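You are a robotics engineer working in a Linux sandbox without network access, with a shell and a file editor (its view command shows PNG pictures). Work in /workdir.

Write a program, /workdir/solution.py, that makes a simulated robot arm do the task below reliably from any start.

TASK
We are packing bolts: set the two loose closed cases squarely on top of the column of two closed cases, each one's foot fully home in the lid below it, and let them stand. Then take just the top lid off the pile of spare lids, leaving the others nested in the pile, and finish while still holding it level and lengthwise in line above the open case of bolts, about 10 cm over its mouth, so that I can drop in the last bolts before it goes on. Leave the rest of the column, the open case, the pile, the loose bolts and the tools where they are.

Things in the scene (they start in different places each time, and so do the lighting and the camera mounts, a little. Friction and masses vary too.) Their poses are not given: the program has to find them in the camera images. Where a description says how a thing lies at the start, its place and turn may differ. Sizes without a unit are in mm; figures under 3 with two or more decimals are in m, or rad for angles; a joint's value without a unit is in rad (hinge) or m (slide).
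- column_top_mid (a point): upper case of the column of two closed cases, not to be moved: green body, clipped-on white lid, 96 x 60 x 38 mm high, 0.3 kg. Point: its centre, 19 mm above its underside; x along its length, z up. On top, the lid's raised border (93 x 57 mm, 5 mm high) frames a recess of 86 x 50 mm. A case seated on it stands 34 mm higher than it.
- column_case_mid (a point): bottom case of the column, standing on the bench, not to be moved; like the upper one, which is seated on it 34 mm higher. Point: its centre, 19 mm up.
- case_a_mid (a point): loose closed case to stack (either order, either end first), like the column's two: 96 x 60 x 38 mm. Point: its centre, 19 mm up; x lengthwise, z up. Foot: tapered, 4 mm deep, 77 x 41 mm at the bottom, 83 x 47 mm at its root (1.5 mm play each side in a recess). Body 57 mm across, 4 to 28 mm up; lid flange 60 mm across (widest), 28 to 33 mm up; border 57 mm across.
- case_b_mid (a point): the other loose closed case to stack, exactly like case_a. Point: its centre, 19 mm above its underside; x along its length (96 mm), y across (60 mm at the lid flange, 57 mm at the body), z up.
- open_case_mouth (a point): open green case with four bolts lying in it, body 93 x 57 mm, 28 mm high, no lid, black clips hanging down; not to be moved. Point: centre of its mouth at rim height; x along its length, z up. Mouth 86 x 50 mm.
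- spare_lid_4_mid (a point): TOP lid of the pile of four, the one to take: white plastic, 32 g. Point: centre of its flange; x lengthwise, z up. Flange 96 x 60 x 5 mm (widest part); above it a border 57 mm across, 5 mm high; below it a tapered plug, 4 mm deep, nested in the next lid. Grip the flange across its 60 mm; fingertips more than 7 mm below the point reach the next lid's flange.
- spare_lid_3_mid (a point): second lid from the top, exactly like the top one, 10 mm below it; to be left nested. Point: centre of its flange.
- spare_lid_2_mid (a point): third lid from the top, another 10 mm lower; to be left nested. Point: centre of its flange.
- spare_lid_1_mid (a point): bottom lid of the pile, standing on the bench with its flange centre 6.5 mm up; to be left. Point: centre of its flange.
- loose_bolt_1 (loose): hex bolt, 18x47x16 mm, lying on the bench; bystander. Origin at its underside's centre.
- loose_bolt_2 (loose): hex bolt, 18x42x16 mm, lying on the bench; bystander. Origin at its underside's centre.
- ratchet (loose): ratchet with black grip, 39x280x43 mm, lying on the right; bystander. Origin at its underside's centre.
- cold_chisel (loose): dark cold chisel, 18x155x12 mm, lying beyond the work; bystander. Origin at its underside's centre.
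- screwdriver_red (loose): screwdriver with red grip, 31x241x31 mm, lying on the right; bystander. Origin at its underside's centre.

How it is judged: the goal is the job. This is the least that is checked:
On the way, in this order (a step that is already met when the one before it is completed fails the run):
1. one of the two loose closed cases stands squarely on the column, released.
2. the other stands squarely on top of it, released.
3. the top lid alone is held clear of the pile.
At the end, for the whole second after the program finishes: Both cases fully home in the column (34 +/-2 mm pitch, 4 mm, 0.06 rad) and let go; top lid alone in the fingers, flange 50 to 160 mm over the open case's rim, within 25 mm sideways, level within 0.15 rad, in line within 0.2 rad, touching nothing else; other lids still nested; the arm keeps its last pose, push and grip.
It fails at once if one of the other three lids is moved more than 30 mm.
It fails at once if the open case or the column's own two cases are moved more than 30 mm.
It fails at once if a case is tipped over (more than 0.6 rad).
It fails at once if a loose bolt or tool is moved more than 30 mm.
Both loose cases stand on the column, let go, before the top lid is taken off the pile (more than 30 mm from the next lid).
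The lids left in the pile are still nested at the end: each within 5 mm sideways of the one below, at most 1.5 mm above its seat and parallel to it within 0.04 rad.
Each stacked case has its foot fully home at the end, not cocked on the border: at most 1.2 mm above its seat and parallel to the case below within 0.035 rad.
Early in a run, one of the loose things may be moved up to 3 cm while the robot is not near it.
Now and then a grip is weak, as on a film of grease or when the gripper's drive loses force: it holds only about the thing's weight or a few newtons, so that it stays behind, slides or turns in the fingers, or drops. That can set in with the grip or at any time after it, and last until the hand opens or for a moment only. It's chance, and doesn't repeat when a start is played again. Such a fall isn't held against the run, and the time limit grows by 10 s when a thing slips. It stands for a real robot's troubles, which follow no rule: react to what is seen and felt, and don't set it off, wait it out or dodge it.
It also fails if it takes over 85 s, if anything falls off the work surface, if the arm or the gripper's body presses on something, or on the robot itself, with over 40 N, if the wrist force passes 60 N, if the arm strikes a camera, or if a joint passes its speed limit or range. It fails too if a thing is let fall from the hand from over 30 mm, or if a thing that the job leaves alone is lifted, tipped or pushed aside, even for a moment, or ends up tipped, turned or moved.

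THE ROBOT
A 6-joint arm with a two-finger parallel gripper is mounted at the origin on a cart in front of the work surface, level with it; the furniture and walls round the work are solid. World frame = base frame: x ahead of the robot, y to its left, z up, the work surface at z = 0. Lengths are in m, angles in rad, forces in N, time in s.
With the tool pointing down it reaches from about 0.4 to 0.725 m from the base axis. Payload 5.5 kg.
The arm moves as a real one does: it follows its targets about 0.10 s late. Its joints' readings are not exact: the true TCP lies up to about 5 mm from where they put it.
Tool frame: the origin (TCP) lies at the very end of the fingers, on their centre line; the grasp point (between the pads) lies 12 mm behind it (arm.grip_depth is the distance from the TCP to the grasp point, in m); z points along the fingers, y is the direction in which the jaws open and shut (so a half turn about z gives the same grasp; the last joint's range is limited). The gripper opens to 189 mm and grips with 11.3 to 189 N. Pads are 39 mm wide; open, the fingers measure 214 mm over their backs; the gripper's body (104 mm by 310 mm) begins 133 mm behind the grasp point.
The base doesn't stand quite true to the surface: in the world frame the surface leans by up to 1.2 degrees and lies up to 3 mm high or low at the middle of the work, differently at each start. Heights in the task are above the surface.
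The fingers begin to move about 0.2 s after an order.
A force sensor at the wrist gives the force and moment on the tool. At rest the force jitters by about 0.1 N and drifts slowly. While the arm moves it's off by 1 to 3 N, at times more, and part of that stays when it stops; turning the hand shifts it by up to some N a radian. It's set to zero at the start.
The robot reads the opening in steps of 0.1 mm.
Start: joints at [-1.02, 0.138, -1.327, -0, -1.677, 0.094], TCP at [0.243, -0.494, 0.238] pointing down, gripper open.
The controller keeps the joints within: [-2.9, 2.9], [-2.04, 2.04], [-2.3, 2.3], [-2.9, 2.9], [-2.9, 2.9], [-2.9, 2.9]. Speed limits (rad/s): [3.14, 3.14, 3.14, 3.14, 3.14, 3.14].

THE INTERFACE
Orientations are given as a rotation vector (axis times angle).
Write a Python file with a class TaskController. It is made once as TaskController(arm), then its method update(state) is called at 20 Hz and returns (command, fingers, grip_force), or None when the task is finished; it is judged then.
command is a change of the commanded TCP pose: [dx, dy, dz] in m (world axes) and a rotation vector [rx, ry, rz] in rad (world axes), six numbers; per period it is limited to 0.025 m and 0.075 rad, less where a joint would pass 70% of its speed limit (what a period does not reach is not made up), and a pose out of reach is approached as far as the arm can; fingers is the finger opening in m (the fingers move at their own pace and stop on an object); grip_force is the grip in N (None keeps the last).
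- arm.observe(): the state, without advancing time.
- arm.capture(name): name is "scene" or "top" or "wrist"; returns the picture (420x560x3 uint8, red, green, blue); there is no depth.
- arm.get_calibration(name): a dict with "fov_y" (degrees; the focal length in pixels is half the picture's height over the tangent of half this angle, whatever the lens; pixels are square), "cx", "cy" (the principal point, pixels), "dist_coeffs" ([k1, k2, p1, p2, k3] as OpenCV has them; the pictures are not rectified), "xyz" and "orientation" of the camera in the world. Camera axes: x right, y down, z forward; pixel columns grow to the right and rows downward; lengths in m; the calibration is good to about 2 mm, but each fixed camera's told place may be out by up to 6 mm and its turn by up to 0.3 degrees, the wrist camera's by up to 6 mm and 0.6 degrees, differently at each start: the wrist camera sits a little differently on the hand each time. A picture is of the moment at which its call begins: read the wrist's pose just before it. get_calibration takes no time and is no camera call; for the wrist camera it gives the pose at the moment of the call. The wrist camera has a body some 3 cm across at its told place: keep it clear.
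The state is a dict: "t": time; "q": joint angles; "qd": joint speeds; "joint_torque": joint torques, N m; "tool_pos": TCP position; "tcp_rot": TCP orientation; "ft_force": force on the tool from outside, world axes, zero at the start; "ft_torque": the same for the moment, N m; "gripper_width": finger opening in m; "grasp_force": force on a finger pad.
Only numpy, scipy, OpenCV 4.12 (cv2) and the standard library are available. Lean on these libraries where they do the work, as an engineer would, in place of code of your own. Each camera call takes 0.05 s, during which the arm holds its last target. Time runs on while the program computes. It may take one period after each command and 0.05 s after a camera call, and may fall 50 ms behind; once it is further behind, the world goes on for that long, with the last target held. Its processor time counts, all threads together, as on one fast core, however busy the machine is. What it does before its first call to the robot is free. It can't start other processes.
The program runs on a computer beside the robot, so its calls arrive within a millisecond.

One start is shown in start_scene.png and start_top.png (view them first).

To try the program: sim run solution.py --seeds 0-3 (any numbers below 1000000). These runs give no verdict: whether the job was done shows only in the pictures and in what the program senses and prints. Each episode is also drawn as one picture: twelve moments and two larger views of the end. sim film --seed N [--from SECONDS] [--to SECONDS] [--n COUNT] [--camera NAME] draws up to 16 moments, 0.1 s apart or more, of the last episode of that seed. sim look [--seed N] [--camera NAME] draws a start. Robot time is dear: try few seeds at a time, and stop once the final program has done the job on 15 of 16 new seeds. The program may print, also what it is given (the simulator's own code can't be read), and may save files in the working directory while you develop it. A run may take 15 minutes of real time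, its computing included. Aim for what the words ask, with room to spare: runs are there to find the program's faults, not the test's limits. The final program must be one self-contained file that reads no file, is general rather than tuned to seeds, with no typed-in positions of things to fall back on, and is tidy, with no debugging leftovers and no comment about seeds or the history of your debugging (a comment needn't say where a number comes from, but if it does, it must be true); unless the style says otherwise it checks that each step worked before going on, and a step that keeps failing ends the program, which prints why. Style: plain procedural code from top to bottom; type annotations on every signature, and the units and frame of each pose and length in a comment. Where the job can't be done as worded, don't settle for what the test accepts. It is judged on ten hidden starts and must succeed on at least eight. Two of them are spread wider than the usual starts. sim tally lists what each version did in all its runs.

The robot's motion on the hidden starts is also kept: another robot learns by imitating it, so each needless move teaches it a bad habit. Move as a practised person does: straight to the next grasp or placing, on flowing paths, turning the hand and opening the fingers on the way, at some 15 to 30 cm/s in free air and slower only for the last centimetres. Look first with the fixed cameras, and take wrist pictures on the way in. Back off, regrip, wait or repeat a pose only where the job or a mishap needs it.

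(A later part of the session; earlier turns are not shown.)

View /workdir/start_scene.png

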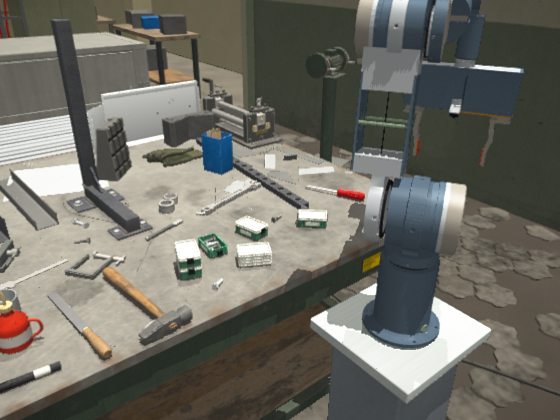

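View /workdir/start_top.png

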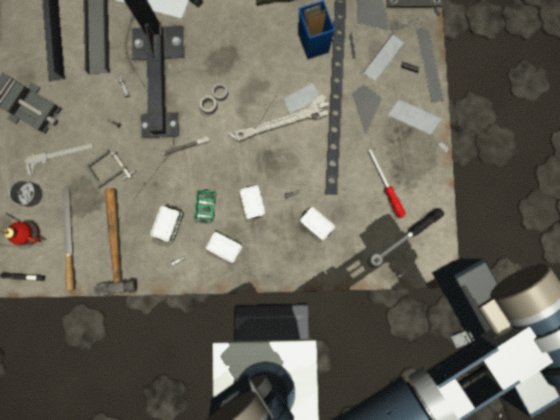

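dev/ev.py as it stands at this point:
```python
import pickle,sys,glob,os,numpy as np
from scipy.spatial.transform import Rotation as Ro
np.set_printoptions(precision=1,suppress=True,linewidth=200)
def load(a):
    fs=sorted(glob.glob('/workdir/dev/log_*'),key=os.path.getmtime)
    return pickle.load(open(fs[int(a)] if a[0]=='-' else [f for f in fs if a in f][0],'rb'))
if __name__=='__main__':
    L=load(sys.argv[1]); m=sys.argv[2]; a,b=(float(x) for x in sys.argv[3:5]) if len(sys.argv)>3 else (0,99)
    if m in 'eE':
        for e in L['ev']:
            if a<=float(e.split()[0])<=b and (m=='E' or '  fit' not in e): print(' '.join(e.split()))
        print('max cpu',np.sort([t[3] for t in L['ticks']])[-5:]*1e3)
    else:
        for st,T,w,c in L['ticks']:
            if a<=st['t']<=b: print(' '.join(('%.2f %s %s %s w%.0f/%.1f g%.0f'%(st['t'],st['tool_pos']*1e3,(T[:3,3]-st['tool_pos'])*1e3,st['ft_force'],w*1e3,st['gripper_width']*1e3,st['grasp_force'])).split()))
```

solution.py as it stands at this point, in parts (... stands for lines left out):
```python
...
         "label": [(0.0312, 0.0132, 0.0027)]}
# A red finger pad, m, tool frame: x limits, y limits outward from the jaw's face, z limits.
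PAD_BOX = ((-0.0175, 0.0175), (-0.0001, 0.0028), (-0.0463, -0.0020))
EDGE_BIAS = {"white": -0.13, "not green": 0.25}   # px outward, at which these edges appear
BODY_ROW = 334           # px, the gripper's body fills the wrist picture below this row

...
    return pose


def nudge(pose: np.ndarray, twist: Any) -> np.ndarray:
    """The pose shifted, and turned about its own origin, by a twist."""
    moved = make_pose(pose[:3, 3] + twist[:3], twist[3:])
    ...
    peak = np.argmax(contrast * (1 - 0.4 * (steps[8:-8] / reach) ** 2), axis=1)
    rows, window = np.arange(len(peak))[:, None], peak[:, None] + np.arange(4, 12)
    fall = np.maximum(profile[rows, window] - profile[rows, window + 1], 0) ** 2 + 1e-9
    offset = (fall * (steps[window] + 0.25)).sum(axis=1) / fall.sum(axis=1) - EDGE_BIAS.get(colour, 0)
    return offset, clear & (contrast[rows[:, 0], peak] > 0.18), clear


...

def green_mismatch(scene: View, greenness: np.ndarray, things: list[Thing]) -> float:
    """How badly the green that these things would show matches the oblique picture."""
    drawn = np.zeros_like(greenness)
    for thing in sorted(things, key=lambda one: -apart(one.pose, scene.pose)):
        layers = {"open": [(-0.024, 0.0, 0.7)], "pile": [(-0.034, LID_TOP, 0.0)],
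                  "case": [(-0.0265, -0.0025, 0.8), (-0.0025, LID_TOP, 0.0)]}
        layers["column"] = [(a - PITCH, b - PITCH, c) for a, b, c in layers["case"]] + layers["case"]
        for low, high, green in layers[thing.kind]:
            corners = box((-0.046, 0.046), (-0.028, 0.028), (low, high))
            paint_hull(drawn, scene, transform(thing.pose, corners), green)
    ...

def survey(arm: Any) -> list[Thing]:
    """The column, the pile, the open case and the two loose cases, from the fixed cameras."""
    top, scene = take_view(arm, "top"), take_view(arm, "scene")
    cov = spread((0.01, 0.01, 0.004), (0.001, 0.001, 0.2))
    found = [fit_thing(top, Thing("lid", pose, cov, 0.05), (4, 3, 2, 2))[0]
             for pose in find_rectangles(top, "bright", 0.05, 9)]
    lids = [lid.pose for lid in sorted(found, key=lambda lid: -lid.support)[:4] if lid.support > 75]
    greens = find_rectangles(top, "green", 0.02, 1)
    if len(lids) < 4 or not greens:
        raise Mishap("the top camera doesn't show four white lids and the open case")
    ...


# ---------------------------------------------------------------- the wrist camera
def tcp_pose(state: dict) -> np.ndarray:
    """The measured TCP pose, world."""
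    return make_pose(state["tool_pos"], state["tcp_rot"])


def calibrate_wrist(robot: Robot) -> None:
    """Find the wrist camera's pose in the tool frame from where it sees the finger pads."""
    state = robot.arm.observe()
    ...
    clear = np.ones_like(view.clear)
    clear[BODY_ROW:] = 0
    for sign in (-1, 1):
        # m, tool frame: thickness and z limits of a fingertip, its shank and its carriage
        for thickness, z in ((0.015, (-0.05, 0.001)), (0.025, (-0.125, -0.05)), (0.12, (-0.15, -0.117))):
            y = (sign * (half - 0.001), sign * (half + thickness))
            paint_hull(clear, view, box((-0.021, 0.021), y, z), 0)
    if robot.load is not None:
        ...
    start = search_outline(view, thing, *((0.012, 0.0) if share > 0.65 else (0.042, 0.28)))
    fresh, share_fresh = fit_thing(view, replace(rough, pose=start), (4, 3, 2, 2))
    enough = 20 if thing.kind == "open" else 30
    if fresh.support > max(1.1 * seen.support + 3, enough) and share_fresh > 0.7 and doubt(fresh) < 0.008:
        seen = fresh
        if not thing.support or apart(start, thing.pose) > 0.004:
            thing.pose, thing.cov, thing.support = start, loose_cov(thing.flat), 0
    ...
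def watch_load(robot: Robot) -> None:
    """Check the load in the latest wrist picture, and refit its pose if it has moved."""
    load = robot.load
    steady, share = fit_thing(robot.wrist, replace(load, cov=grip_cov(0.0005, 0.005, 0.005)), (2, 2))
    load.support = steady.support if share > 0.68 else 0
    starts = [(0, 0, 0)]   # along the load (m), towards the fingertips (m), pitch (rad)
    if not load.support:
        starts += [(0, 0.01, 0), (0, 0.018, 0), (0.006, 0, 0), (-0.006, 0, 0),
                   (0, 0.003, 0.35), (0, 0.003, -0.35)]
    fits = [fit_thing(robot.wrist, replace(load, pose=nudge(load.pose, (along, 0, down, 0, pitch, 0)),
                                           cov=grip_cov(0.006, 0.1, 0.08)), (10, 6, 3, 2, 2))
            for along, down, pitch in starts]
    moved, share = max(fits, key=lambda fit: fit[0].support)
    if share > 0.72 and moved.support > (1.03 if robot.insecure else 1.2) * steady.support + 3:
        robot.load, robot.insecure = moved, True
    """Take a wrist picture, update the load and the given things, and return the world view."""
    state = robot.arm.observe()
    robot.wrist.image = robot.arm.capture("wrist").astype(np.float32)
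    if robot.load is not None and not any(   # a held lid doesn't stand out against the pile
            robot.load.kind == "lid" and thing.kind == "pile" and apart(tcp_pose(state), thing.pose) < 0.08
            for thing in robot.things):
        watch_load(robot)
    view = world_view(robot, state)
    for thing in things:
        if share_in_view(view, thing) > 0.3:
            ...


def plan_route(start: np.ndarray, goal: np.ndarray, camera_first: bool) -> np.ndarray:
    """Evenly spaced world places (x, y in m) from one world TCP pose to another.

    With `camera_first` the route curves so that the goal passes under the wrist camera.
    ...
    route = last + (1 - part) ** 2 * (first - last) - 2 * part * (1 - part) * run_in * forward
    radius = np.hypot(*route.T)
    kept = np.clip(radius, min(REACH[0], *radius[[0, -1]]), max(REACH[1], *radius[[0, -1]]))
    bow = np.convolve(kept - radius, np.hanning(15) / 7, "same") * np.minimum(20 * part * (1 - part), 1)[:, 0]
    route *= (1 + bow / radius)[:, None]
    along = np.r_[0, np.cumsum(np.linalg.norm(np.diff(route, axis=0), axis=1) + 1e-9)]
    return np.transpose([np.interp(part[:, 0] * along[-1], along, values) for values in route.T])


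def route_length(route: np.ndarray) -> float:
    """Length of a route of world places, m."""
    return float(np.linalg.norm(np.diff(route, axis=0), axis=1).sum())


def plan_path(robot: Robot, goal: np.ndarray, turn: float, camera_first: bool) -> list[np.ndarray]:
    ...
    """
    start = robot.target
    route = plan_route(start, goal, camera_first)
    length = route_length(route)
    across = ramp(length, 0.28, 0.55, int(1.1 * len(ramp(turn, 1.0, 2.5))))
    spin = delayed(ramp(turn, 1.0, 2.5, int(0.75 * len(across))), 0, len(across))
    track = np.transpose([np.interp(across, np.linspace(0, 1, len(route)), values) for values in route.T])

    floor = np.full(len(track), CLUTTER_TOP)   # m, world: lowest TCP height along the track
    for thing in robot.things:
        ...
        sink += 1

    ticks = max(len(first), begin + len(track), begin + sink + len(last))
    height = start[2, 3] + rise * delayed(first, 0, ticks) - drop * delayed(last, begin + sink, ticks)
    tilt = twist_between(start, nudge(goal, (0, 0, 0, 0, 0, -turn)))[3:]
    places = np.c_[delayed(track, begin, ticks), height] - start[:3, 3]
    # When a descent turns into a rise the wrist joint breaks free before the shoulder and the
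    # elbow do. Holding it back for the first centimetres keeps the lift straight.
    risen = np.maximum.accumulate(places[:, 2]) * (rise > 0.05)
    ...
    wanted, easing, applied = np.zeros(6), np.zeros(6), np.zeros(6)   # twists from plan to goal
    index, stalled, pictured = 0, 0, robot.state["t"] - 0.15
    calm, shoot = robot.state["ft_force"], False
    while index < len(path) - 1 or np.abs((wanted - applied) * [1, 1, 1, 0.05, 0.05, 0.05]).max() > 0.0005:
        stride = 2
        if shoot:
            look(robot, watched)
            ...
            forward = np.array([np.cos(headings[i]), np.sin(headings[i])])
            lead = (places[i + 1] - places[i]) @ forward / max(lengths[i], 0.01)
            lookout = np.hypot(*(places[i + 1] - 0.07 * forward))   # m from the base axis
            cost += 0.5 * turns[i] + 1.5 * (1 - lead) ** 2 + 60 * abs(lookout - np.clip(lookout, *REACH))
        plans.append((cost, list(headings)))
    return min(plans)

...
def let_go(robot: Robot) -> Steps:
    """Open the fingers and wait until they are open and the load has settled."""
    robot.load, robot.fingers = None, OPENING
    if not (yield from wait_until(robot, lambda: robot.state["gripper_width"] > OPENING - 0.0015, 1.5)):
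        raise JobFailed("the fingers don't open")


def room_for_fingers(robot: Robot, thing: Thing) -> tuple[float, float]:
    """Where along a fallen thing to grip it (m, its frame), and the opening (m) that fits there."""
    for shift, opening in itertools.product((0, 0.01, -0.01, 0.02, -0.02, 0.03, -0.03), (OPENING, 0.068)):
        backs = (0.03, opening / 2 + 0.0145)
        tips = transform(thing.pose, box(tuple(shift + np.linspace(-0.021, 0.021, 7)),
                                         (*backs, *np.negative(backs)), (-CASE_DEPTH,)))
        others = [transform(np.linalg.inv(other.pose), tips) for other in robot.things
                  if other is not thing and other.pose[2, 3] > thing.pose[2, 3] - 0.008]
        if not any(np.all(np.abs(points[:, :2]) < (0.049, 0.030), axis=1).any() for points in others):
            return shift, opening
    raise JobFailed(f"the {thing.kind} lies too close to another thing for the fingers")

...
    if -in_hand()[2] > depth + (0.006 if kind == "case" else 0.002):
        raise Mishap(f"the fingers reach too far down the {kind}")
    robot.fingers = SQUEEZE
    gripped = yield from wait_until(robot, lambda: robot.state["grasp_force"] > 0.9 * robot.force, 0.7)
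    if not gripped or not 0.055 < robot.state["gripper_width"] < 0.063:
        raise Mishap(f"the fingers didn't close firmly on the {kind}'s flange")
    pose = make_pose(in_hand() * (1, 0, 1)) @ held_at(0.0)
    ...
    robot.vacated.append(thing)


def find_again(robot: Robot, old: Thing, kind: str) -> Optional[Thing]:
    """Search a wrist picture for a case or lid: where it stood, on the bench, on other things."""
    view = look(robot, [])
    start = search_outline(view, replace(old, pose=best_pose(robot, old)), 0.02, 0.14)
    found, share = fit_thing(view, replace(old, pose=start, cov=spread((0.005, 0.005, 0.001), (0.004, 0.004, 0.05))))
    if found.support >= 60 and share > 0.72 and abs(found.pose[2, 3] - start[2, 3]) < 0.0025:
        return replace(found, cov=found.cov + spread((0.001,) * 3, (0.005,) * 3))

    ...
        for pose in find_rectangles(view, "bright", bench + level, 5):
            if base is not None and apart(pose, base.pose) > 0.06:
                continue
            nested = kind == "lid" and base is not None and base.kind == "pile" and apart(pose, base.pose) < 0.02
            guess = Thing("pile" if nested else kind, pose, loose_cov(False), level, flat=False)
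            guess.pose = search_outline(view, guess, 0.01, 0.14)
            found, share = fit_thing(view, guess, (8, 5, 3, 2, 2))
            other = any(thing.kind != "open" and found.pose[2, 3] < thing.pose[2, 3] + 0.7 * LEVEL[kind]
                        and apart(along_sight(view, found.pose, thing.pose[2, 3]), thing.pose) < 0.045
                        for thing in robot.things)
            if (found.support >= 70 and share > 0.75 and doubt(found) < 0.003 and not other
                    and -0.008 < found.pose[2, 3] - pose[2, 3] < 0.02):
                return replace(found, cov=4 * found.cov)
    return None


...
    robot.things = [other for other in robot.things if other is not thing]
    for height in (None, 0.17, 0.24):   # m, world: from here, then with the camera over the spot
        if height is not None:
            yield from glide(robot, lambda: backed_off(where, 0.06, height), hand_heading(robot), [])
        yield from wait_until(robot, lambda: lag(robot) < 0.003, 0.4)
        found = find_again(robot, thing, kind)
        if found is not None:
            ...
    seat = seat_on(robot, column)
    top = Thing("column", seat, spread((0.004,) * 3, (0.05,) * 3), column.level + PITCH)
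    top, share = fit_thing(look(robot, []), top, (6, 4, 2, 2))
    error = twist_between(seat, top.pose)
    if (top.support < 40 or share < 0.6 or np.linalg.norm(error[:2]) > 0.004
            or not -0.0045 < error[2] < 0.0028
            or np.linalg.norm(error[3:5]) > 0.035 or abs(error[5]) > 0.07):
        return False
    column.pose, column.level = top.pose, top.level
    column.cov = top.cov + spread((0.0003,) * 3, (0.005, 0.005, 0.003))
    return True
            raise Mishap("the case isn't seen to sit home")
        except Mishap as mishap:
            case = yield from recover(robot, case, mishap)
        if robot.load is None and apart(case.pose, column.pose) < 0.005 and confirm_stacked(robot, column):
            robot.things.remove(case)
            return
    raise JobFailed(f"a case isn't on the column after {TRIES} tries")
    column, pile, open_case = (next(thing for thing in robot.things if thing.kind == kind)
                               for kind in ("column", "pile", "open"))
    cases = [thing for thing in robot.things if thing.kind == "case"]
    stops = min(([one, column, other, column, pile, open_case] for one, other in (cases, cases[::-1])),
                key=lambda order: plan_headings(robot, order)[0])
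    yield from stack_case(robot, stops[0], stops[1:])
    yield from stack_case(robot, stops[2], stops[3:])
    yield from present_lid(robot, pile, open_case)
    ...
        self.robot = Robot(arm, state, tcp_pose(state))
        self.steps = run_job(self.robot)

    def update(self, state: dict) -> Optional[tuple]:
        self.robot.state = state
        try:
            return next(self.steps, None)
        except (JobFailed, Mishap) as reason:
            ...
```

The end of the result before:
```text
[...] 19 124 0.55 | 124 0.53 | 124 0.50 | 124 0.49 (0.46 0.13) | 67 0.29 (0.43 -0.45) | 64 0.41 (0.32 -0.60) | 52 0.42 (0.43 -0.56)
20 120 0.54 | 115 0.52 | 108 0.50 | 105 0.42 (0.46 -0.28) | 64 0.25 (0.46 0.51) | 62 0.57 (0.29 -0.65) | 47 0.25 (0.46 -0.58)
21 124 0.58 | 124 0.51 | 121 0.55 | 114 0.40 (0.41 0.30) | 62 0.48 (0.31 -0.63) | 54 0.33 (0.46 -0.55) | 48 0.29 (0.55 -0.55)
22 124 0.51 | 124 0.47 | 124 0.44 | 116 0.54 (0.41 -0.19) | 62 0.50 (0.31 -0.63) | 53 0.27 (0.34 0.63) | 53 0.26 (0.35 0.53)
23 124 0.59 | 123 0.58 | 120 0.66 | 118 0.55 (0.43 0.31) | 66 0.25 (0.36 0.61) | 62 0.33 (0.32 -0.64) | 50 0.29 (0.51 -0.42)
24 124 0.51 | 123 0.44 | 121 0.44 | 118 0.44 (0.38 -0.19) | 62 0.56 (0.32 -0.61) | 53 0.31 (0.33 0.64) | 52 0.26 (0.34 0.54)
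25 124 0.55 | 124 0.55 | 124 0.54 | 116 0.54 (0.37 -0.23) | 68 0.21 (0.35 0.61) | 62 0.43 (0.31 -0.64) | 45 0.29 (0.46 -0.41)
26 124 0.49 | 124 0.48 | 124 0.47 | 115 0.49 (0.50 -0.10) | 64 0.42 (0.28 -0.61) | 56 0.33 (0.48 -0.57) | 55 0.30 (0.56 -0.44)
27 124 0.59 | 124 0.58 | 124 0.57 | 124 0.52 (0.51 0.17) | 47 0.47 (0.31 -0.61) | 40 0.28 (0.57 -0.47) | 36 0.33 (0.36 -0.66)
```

```bash
cd /workdir && cat > dev/sv3.py <<'EOF'
import sys; sys.path.insert(0,'.')
import solution as S, pickle,numpy as np,cv2
ims=[]
for n in (2,6,21,3):
    d=pickle.load(open('dev/s_%02d.pkl'%n,'rb'))
    class A:
        def get_calibration(s,n): return d[n][1]
        def capture(s,n): return d[n][0]
    v=S.take_view(A(),'top'); print(v.pose[:3,3])
    S.paint_hull(v.clear,v,S.transform(S.tcp_pose(d['st']),S.box((-.06,.06),(-.06,.06),(-.52,-.145))),0)
    im=(v.image[...,::-1]*(0.6+0.4*v.clear[...,None])*1.3).clip(0,255).astype('uint8').copy()
    for p in [(0.31,-0.62,.05),(0.42,-.24,.05)]:
        cv2.circle(im,tuple(S.project(v,np.array([p]))[0][0].astype(int)),4,(0,0,255),1)
    ims.append(im)
cv2.imwrite('dev/m.png',cv2.resize(np.vstack([np.hstack(ims[:2]),np.hstack(ims[2:])]),None,fx=1.6,fy=1.6))
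EOF
python3 dev/sv3.py
```

View /workdir/dev/m.png

```text
[ 0.42844464 -0.08273936  1.39586329]
[ 0.45140192 -0.0810312   1.39950935]
[ 0.47128963 -0.05551015  1.40565188]
[ 0.42101895 -0.07178938  1.38728834]
```

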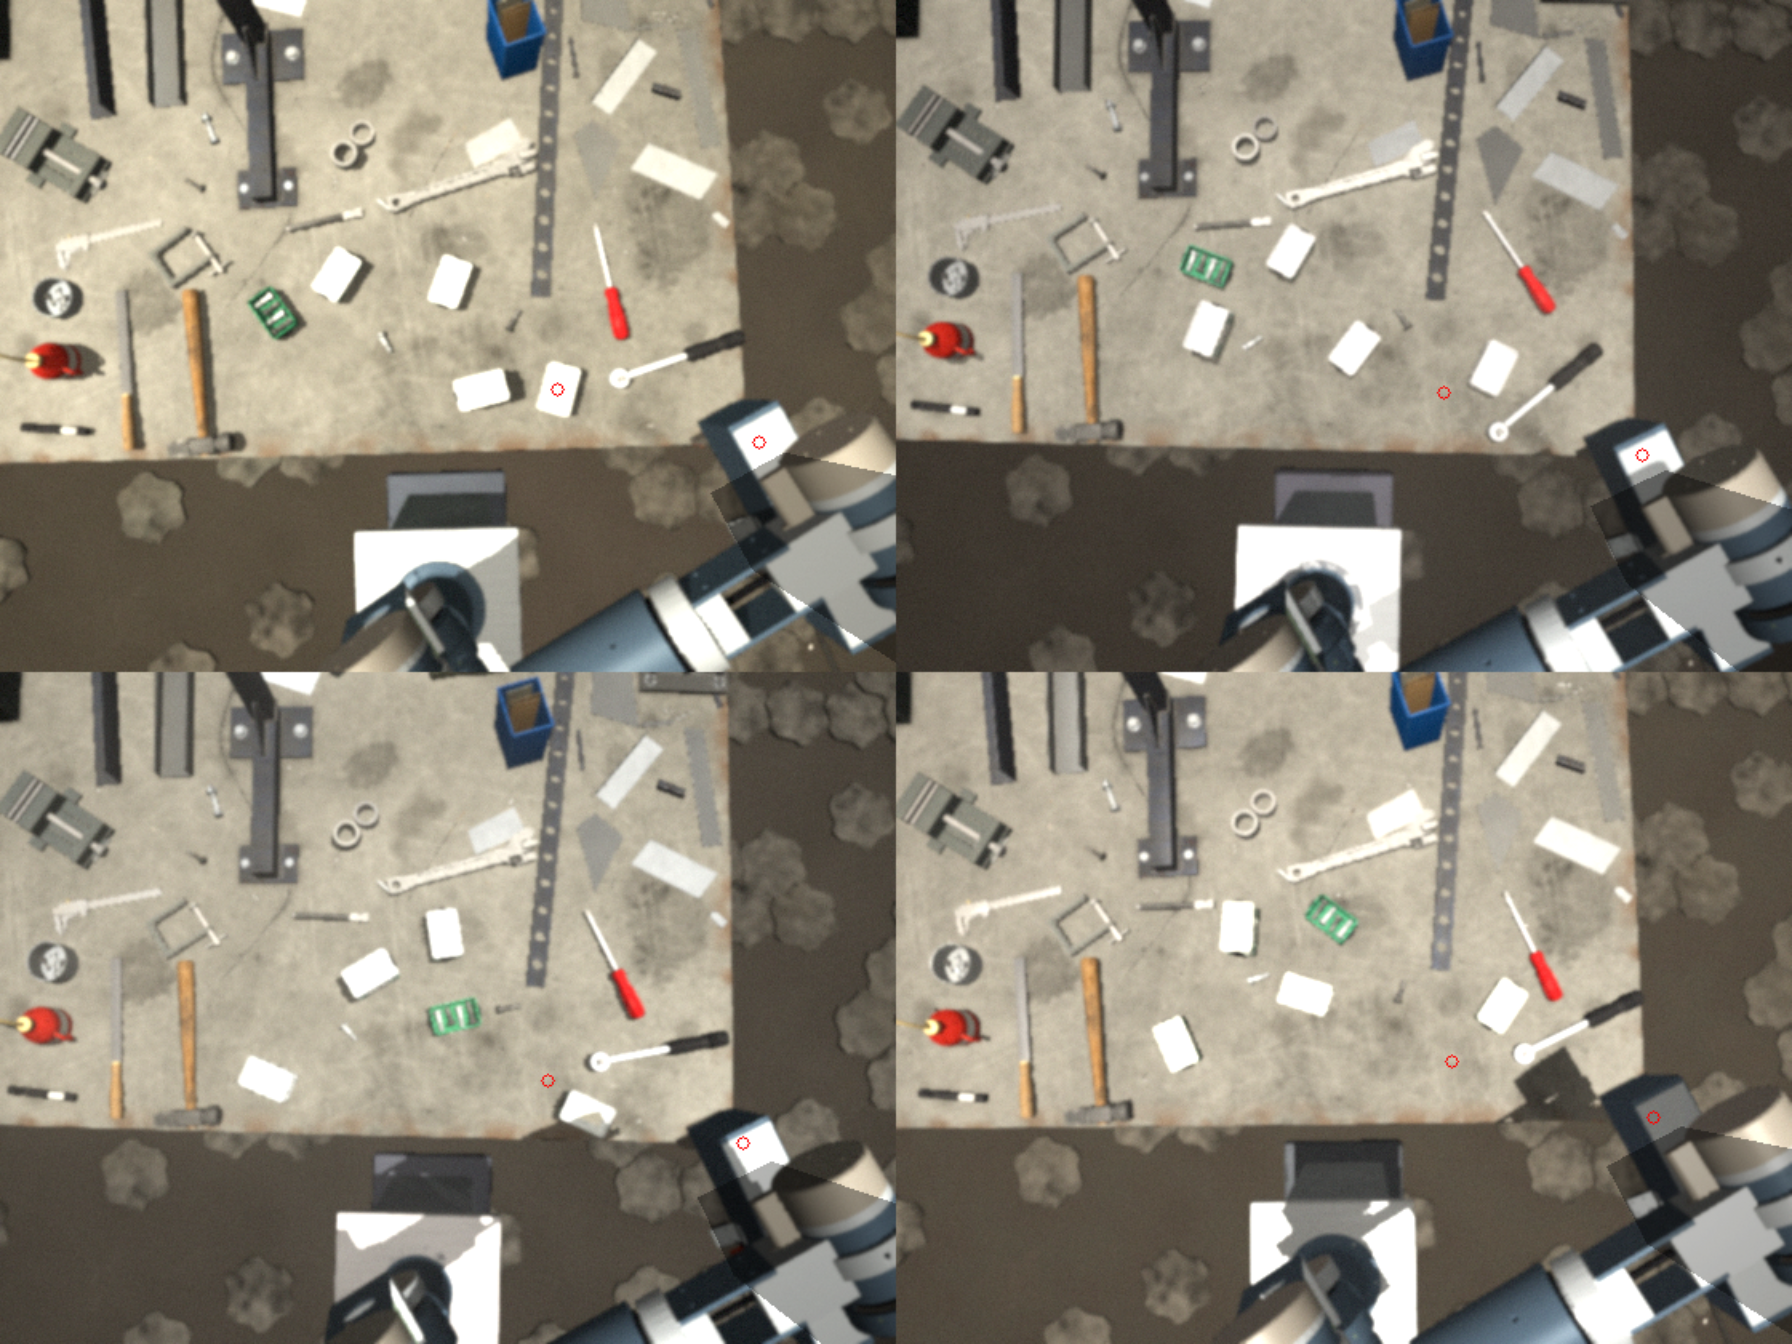

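```bash
cd /workdir && cp solution.py dev/solution_v8.py && cat > dev/edit6.py <<'EOF'
s=open('/workdir/solution.py').read()
def rep(a,b):
    global s
    assert s.count(a)==1,(s.count(a),a); s=s.replace(a,b)
tcp='''def tcp_pose(state: dict) -> np.ndarray:
    """The measured TCP pose, world."""
    return make_pose(state["tool_pos"], state["tcp_rot"])


'''
rep(tcp,''); rep('def nudge(',tcp+'def nudge(')
rep('''EDGE_BIAS =''','''# The gripper's body with a margin, m, tool frame: x limits, y limits, z limits.
BODY_BOX = ((-0.06, 0.06), (-0.16, 0.16), (-0.26, -0.145))
EDGE_BIAS =''')
rep('''    top, scene = take_view(arm, "top"), take_view(arm, "scene")
''','''    top, scene = take_view(arm, "top"), take_view(arm, "scene")
    paint_hull(top.clear, top, transform(tcp_pose(arm.observe()), box(*BODY_BOX)), 0)
''')
rep('''    lids = [lid.pose for lid in sorted(found, key=lambda lid: -lid.support)[:4] if lid.support > 75]
''','''    found.sort(key=lambda lid: -lid.support)
    lids = [lid.pose for lid in found[:4] if lid.support > 70]
''')
rep('''    error = twist_between(seat, top.pose)
    if (top.support < 40 or share < 0.6 or np.linalg.norm(error[:2]) > 0.004
            or not -0.0045 < error[2] < 0.0028
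            or np.linalg.norm(error[3:5]) > 0.035 or abs(error[5]) > 0.07):
        return False
''','''    error = twist_between(np.eye(4), np.linalg.inv(seat) @ top.pose)   # in the seat's frame
    # Cocked on the border, a case is rolled by about 0.085 rad or pitched by about 0.047 rad.
    if (top.support < 40 or share < 0.6 or np.linalg.norm(error[:2]) > 0.004
            or not -0.0045 < error[2] < 0.0028 or np.any(np.abs(error[3:]) > (0.052, 0.032, 0.07))):
        return False
''')
# long lines
rep('''    offset = (fall * (steps[window] + 0.25)).sum(axis=1) / fall.sum(axis=1) - EDGE_BIAS.get(colour, 0)
    return offset, clear''','''    offset = (fall * (steps[window] + 0.25)).sum(axis=1) / fall.sum(axis=1)
    return offset - EDGE_BIAS.get(colour, 0), clear''')
rep('''    if fresh.support > max(1.1 * seen.support + 3, enough) and share_fresh > 0.7 and doubt(fresh) < 0.008:
''','''    if (fresh.support > max(1.1 * seen.support + 3, enough) and share_fresh > 0.7
            and doubt(fresh) < 0.008):
''')
rep('''        # m, tool frame: thickness and z limits of a fingertip, its shank and its carriage
        for thickness, z in ((0.015, (-0.05, 0.001)), (0.025, (-0.125, -0.05)), (0.12, (-0.15, -0.117))):
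''','''        for thickness, z in FINGER_PARTS:
''')
rep('''# The gripper's body with a margin''','''# A finger's tip, shank and carriage, m, tool frame: thickness along y, z limits.
FINGER_PARTS = ((0.015, (-0.05, 0.001)), (0.025, (-0.125, -0.05)), (0.12, (-0.15, -0.117)))
# The gripper's body with a margin''')
rep('''    steady, share = fit_thing(robot.wrist, replace(load, cov=grip_cov(0.0005, 0.005, 0.005)), (2, 2))
''','''    firm, loose = grip_cov(0.0005, 0.005, 0.005), grip_cov(0.006, 0.1, 0.08)
    steady, share = fit_thing(robot.wrist, replace(load, cov=firm), (2, 2))
''')
rep('''    fits = [fit_thing(robot.wrist, replace(load, pose=nudge(load.pose, (along, 0, down, 0, pitch, 0)),
                                           cov=grip_cov(0.006, 0.1, 0.08)), (10, 6, 3, 2, 2))
            for along, down, pitch in starts]
''','''    poses = [nudge(load.pose, (along, 0, down, 0, pitch, 0)) for along, down, pitch in starts]
    fits = [fit_thing(robot.wrist, replace(load, pose=pose, cov=loose), (10, 6, 3, 2, 2))
            for pose in poses]
''')
rep('''    if robot.load is not None and not any(   # a held lid doesn't stand out against the pile
            robot.load.kind == "lid" and thing.kind == "pile" and apart(tcp_pose(state), thing.pose) < 0.08
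            for thing in robot.things):
        watch_load(robot)
''','''    over_pile = any(thing.kind == "pile" and apart(tcp_pose(state), thing.pose) < 0.08
                    for thing in robot.things)   # against which a held lid doesn't stand out
    if robot.load is not None and not (robot.load.kind == "lid" and over_pile):
        watch_load(robot)
''')
rep('''    bow = np.convolve(kept - radius, np.hanning(15) / 7, "same") * np.minimum(20 * part * (1 - part), 1)[:, 0]
    route *= (1 + bow / radius)[:, None]
    along = np.r_[0, np.cumsum(np.linalg.norm(np.diff(route, axis=0), axis=1) + 1e-9)]
    return np.transpose([np.interp(part[:, 0] * along[-1], along, values) for values in route.T])


def route_length(route: np.ndarray) -> float:
    """Length of a route of world places, m."""
    return float(np.linalg.norm(np.diff(route, axis=0), axis=1).sum())
''','''    bow = np.convolve(kept - radius, np.hanning(15) / 7, "same")   # m outward, to stay in REACH
    return route * (1 + (bow / radius)[:, None] * np.minimum(20 * part * (1 - part), 1))
''')
rep('''    """Evenly spaced world places (x, y in m) from''','''    """World places (x, y in m) on the way from''')
rep('''    length = route_length(route)
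''','''    along = np.r_[0, np.cumsum(np.linalg.norm(np.diff(route, axis=0), axis=1) + 1e-9)]   # m
    length = along[-1]
''')
rep('''    track = np.transpose([np.interp(across, np.linspace(0, 1, len(route)), values) for values in route.T])
''','''    track = np.transpose([np.interp(length * across, along, values) for values in route.T])
''')
rep('''    height = start[2, 3] + rise * delayed(first, 0, ticks) - drop * delayed(last, begin + sink, ticks)
''','''    height = rise * delayed(first, 0, ticks) - drop * delayed(last, begin + sink, ticks)
''')
rep('''np.c_[delayed(track, begin, ticks), height] - start[:3, 3]
''','''np.c_[delayed(track, begin, ticks) - start[:2, 3], height]   # m, world, from the start
''')
rep('''    while index < len(path) - 1 or np.abs((wanted - applied) * [1, 1, 1, 0.05, 0.05, 0.05]).max() > 0.0005:
''','''    while index < len(path) - 1 or np.any(np.abs(wanted - applied) > np.repeat((0.0005, 0.01), 3)):
''')
rep('''    if not (yield from wait_until(robot, lambda: robot.state["gripper_width"] > OPENING - 0.0015, 1.5)):
''','''    wide = OPENING - 0.0015   # m
    if not (yield from wait_until(robot, lambda: robot.state["gripper_width"] > wide, 1.5)):
''')
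rep('''    for shift, opening in itertools.product((0, 0.01, -0.01, 0.02, -0.02, 0.03, -0.03), (OPENING, 0.068)):
        backs = (0.03, opening / 2 + 0.0145)
''','''    shifts = (0, 0.01, -0.01, 0.02, -0.02, 0.03, -0.03)
    for shift, opening in itertools.product(shifts, (OPENING, 0.068)):
        backs = (0.03, opening / 2 + 0.0145)   # m from the centre line, swept by a finger
''')
rep('''        if not any(np.all(np.abs(points[:, :2]) < (0.049, 0.030), axis=1).any() for points in others):
''','''        if not any(np.all(np.abs(at[:, :2]) < (0.049, 0.030), axis=1).any() for at in others):
''')
rep('''    gripped = yield from wait_until(robot, lambda: robot.state["grasp_force"] > 0.9 * robot.force, 0.7)
''','''    firm = 0.9 * robot.force   # N
    gripped = yield from wait_until(robot, lambda: robot.state["grasp_force"] > firm, 0.7)
''')
rep('''    found, share = fit_thing(view, replace(old, pose=start, cov=spread((0.005, 0.005, 0.001), (0.004, 0.004, 0.05))))
''','''    standing = spread((0.005, 0.005, 0.001), (0.004, 0.004, 0.05))
    found, share = fit_thing(view, replace(old, pose=start, cov=standing))
''')
rep('''            nested = kind == "lid" and base is not None and base.kind == "pile" and apart(pose, base.pose) < 0.02
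''','''            nested = (kind == "lid" and base is not None and base.kind == "pile"
                      and apart(pose, base.pose) < 0.02)
''')
rep('''            other = any(thing.kind != "open" and found.pose[2, 3] < thing.pose[2, 3] + 0.7 * LEVEL[kind]
                        and apart(along_sight(view, found.pose, thing.pose[2, 3]), thing.pose) < 0.045
                        for thing in robot.things)
            if (found.support >= 70 and share > 0.75 and doubt(found) < 0.003 and not other
                    and -0.008 < found.pose[2, 3] - pose[2, 3] < 0.02):
''','''            if (found.support >= 70 and share > 0.75 and doubt(found) < 0.003
                    and -0.008 < found.pose[2, 3] - pose[2, 3] < 0.02
                    and not any(shows_same(view, found, thing) for thing in robot.things)):
''')
rep('''def find_again(''','''def shows_same(view: View, found: Thing, known: Thing) -> bool:
    """Whether a case or lid found in a world view is only the top of a known thing."""
    kind = "case" if found.kind == "case" else "lid"
    return (known.kind != "open" and found.pose[2, 3] < known.pose[2, 3] + 0.7 * LEVEL[kind]
            and apart(along_sight(view, found.pose, known.pose[2, 3]), known.pose) < 0.045)


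def find_again(''')
rep('''        if robot.load is None and apart(case.pose, column.pose) < 0.005 and confirm_stacked(robot, column):
''','''        on_column = robot.load is None and apart(case.pose, column.pose) < 0.005
        if on_column and confirm_stacked(robot, column):
''')
rep('''            yield from glide(robot, lambda: backed_off(where, 0.06, height), hand_heading(robot), [])
''','''            lookout = backed_off(where, 0.06, height)
            yield from glide(robot, lambda: lookout, hand_heading(robot), [])
''')
rep('''            cost += 0.5 * turns[i] + 1.5 * (1 - lead) ** 2 + 60 * abs(lookout - np.clip(lookout, *REACH))
''','''            beyond = abs(lookout - np.clip(lookout, *REACH))
            cost += 0.5 * turns[i] + 1.5 * (1 - lead) ** 2 + 60 * beyond
''')
rep('''    stops = min(([one, column, other, column, pile, open_case] for one, other in (cases, cases[::-1])),
                key=lambda order: plan_headings(robot, order)[0])
''','''    orders = [[one, column, other, column, pile, open_case] for one, other in (cases, cases[::-1])]
    stops = min(orders, key=lambda order: plan_headings(robot, order)[0])
''')
rep('''        layers = {"open": [(-0.024, 0.0, 0.7)], "pile": [(-0.034, LID_TOP, 0.0)],
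                  "case": [(-0.0265, -0.0025, 0.8), (-0.0025, LID_TOP, 0.0)]}
        layers["column"] = [(a - PITCH, b - PITCH, c) for a, b, c in layers["case"]] + layers["case"]
''','')
rep('''    drawn = np.zeros_like(greenness)
''','''    # Layers as (bottom, top, greenness); heights in m, in the thing's frame.
    case = [(-0.0265, -0.0025, 0.8), (-0.0025, LID_TOP, 0.0)]
    layers = {"open": [(-0.024, 0.0, 0.7)], "pile": [(-0.034, LID_TOP, 0.0)], "case": case,
              "column": [(low - PITCH, high - PITCH, green) for low, high, green in case] + case}
    drawn = np.zeros_like(greenness)
''')
rep('''    def update(self, state: dict) -> Optional[tuple]:
''','''    def update(self, state: dict) -> Optional[tuple]:
        """The next (world twist in m and rad, opening in m, grip in N), or None at the end."""
''')
open('/workdir/solution.py','w').write(s)
EOF
python3 dev/edit6.py && awk 'length>100{print FILENAME":"FNR": "length": "$0}' solution.py; python3 -m pyflakes solution.py 2>&1 | head; python3 dev/sv.py | cut -c1-120
cat > dev/flow.py <<'EOF'
import sys; sys.path.insert(0,'/workdir/dev')
from ev import *; import cv2
rows=[]
for a in sys.argv[1:]:
    L=load(a); t=np.array([x[0]['t'] for x in L['ticks']]); P=np.array([x[0]['tool_pos'] for x in L['ticks']])
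    im=np.full((330,1500,3),255,'uint8'); v=np.linalg.norm(np.diff(P,axis=0),axis=1)/np.diff(t)
    for y in (0,.15,.3): cv2.line(im,(480,int(310-y*800)),(1500,int(310-y*800)),(200,200,200))
    cv2.polylines(im,[np.c_[480+t[1:]*45,310-v*800].astype('i4')],False,(200,0,0),1,cv2.LINE_AA)
    cv2.polylines(im,[np.c_[480+t*45,310-P[:,2]*1200].astype('i4')],False,(0,0,200),1,cv2.LINE_AA)
    cv2.polylines(im,[np.c_[210-P[:,1]*500,440-P[:,0]*550].astype('i4')],False,(0,120,0),1,cv2.LINE_AA)
    rows.append(im)
cv2.imwrite('/workdir/dev/f.png',np.vstack(rows))
EOF
python3 dev/flow.py 225476929 225490676 225484225 225480986
```

View /workdir/dev/f.png

```text
solution.py:368: 101:     """The world pose within `shift` (m, sideways) and `turn` (rad) of the thing's that fits best."""
solution.py:1130: 101:     print(f"{robot.state['t']:.1f} s: both cases are stacked and the lid is held over the open case")
00 0.25 [124, 122, 122, 124, 63, 46, 54, 45, 55, 92] [132. 240.] [  93.   20. -242.] r [483. 653. 669. 653. 551.]
01 0.24 [124, 124, 116, 118, 45, 40, 35, 54, 45, 92] [194. 317.] [  92.   25. -243.] r [539. 547. 681. 477. 600.]
02 0.23 [124, 115, 124, 93, 52, 46, 48, 38, 21, 92] [239. 339.] [  94.   20. -245.] r [670. 641. 687. 436. 488.]
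03 0.24 [124, 124, 124, 124, 46, 37, 60, 55, 52, 92] [371. 506.] [  90.   21. -241.] r [706. 704. 547. 556. 628.]
04 0.22 [124, 124, 124, 124, 43, 45, 49, 55, 38, 92] [128. 247.] [  89.   22. -248.] r [574. 469. 663. 544. 610.]
05 0.23 [124, 124, 124, 124, 43, 50, 40, 56, 38, 92] [185. 298.] [  86.   20. -246.] r [652. 492. 569. 489. 696.]
06 0.22 [124, 119, 124, 124, 51, 56, 42, 47, 27, 92] [ 69. 183.] [  90.   20. -239.] r [702. 576. 507. 579. 695.]
07 0.22 [124, 124, 124, 124, 45, 45, 49, 53, 47, 92] [211. 258.] [  90.   23. -243.] r [574. 663. 543. 616. 569.]
08 0.23 [124, 124, 124, 124, 46, 40, 48, 49, 48, 92] [186. 269.] [  92.   23. -242.] r [585. 444. 504. 550. 499.]
09 0.22 [124, 124, 124, 124, 44, 48, 42, 54, 47, 92] [318. 420.] [  90.   18. -242.] r [683. 451. 720. 587. 525.]
10 0.23 [119, 124, 124, 121, 43, 30, 50, 26, 45, 92] [215. 301.] [  93.   25. -247.] r [558. 461. 686. 597. 565.]
11 0.23 [124, 124, 124, 109, 46, 28, 65, 49, 45, 92] [163. 318.] [  95.   19. -246.] r [656. 523. 493. 438. 590.]
12 0.24 [124, 124, 124, 122, 48, 35, 51, 41, 27, 92] [529. 635.] [  88.   22. -240.] r [470. 577. 567. 596. 624.]
13 0.23 [124, 124, 124, 124, 40, 45, 54, 27, 40, 92] [104. 187.] [  90.   18. -241.] r [704. 432. 494. 548. 667.]
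14 0.24 [124, 122, 124, 124, 45, 37, 58, 33, 34, 92] [200. 296.] [  93.   20. -243.] r [638. 680. 517. 579. 646.]
15 0.24 [124, 124, 117, 124, 42, 45, 40, 51, 53, 92] [209. 306.] [  89.   26. -240.] r [693. 539. 453. 444. 628.]
16 0.23 [124, 124, 124, 124, 51, 57, 29, 27, 29, 92] [308. 399.] [  93.   22. -241.] r [545. 598. 702. 585. 498.]
17 0.22 [124, 118, 121, 124, 45, 42, 52, 42, 38, 92] [325. 369.] [  87.   21. -240.] r [515. 666. 521. 521. 653.]
18 0.24 [120, 121, 124, 116, 62, 41, 43, 44, 48, 87] [110. 251.] [  93.   20. -240.] r [616. 688. 544. 560. 723.]
19 0.23 [124, 124, 124, 124, 49, 46, 67, 59, 22, 92] [139. 265.] [  92.   23. -244.] r [621. 697. 525. 540. 472.]
20 0.23 [120, 115, 108, 105, 45, 45, 64, 56, 47, 92] [418. 568.] [  90.   21. -242.] r [445. 557. 659. 486. 535.]
21 0.23 [124, 121, 124, 114, 54, 48, 50, 48, 45, 91] [646. 698.] [  89.   21. -242.] r [547. 479. 631. 708. 515.]
22 0.24 [116, 124, 124, 124, 44, 41, 53, 53, 39, 92] [159. 244.] [  93.   21. -246.] r [704. 600. 489. 601. 453.]
23 0.22 [120, 124, 123, 118, 50, 36, 46, 66, 54, 92] [109. 248.] [  91.   20. -239.] r [657. 685. 507. 546. 530.]
24 0.23 [124, 123, 121, 118, 46, 44, 53, 52, 38, 92] [463. 589.] [  86.   25. -245.] r [645. 577. 629. 490. 430.]
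25 0.23 [124, 124, 116, 124, 45, 26, 68, 47, 58, 92] [156. 292.] [  93.   25. -243.] r [552. 684. 501. 600. 439.]
26 0.22 [124, 115, 124, 124, 56, 55, 45, 53, 55, 92] [670. 804.] [  95.   22. -242.] r [569. 660. 463. 531. 508.]
27 0.23 [124, 124, 124, 124, 40, 34, 45, 27, 19, 92] [145. 242.] [  90.   19. -246.] r [672. 465. 681. 609. 537.]
```

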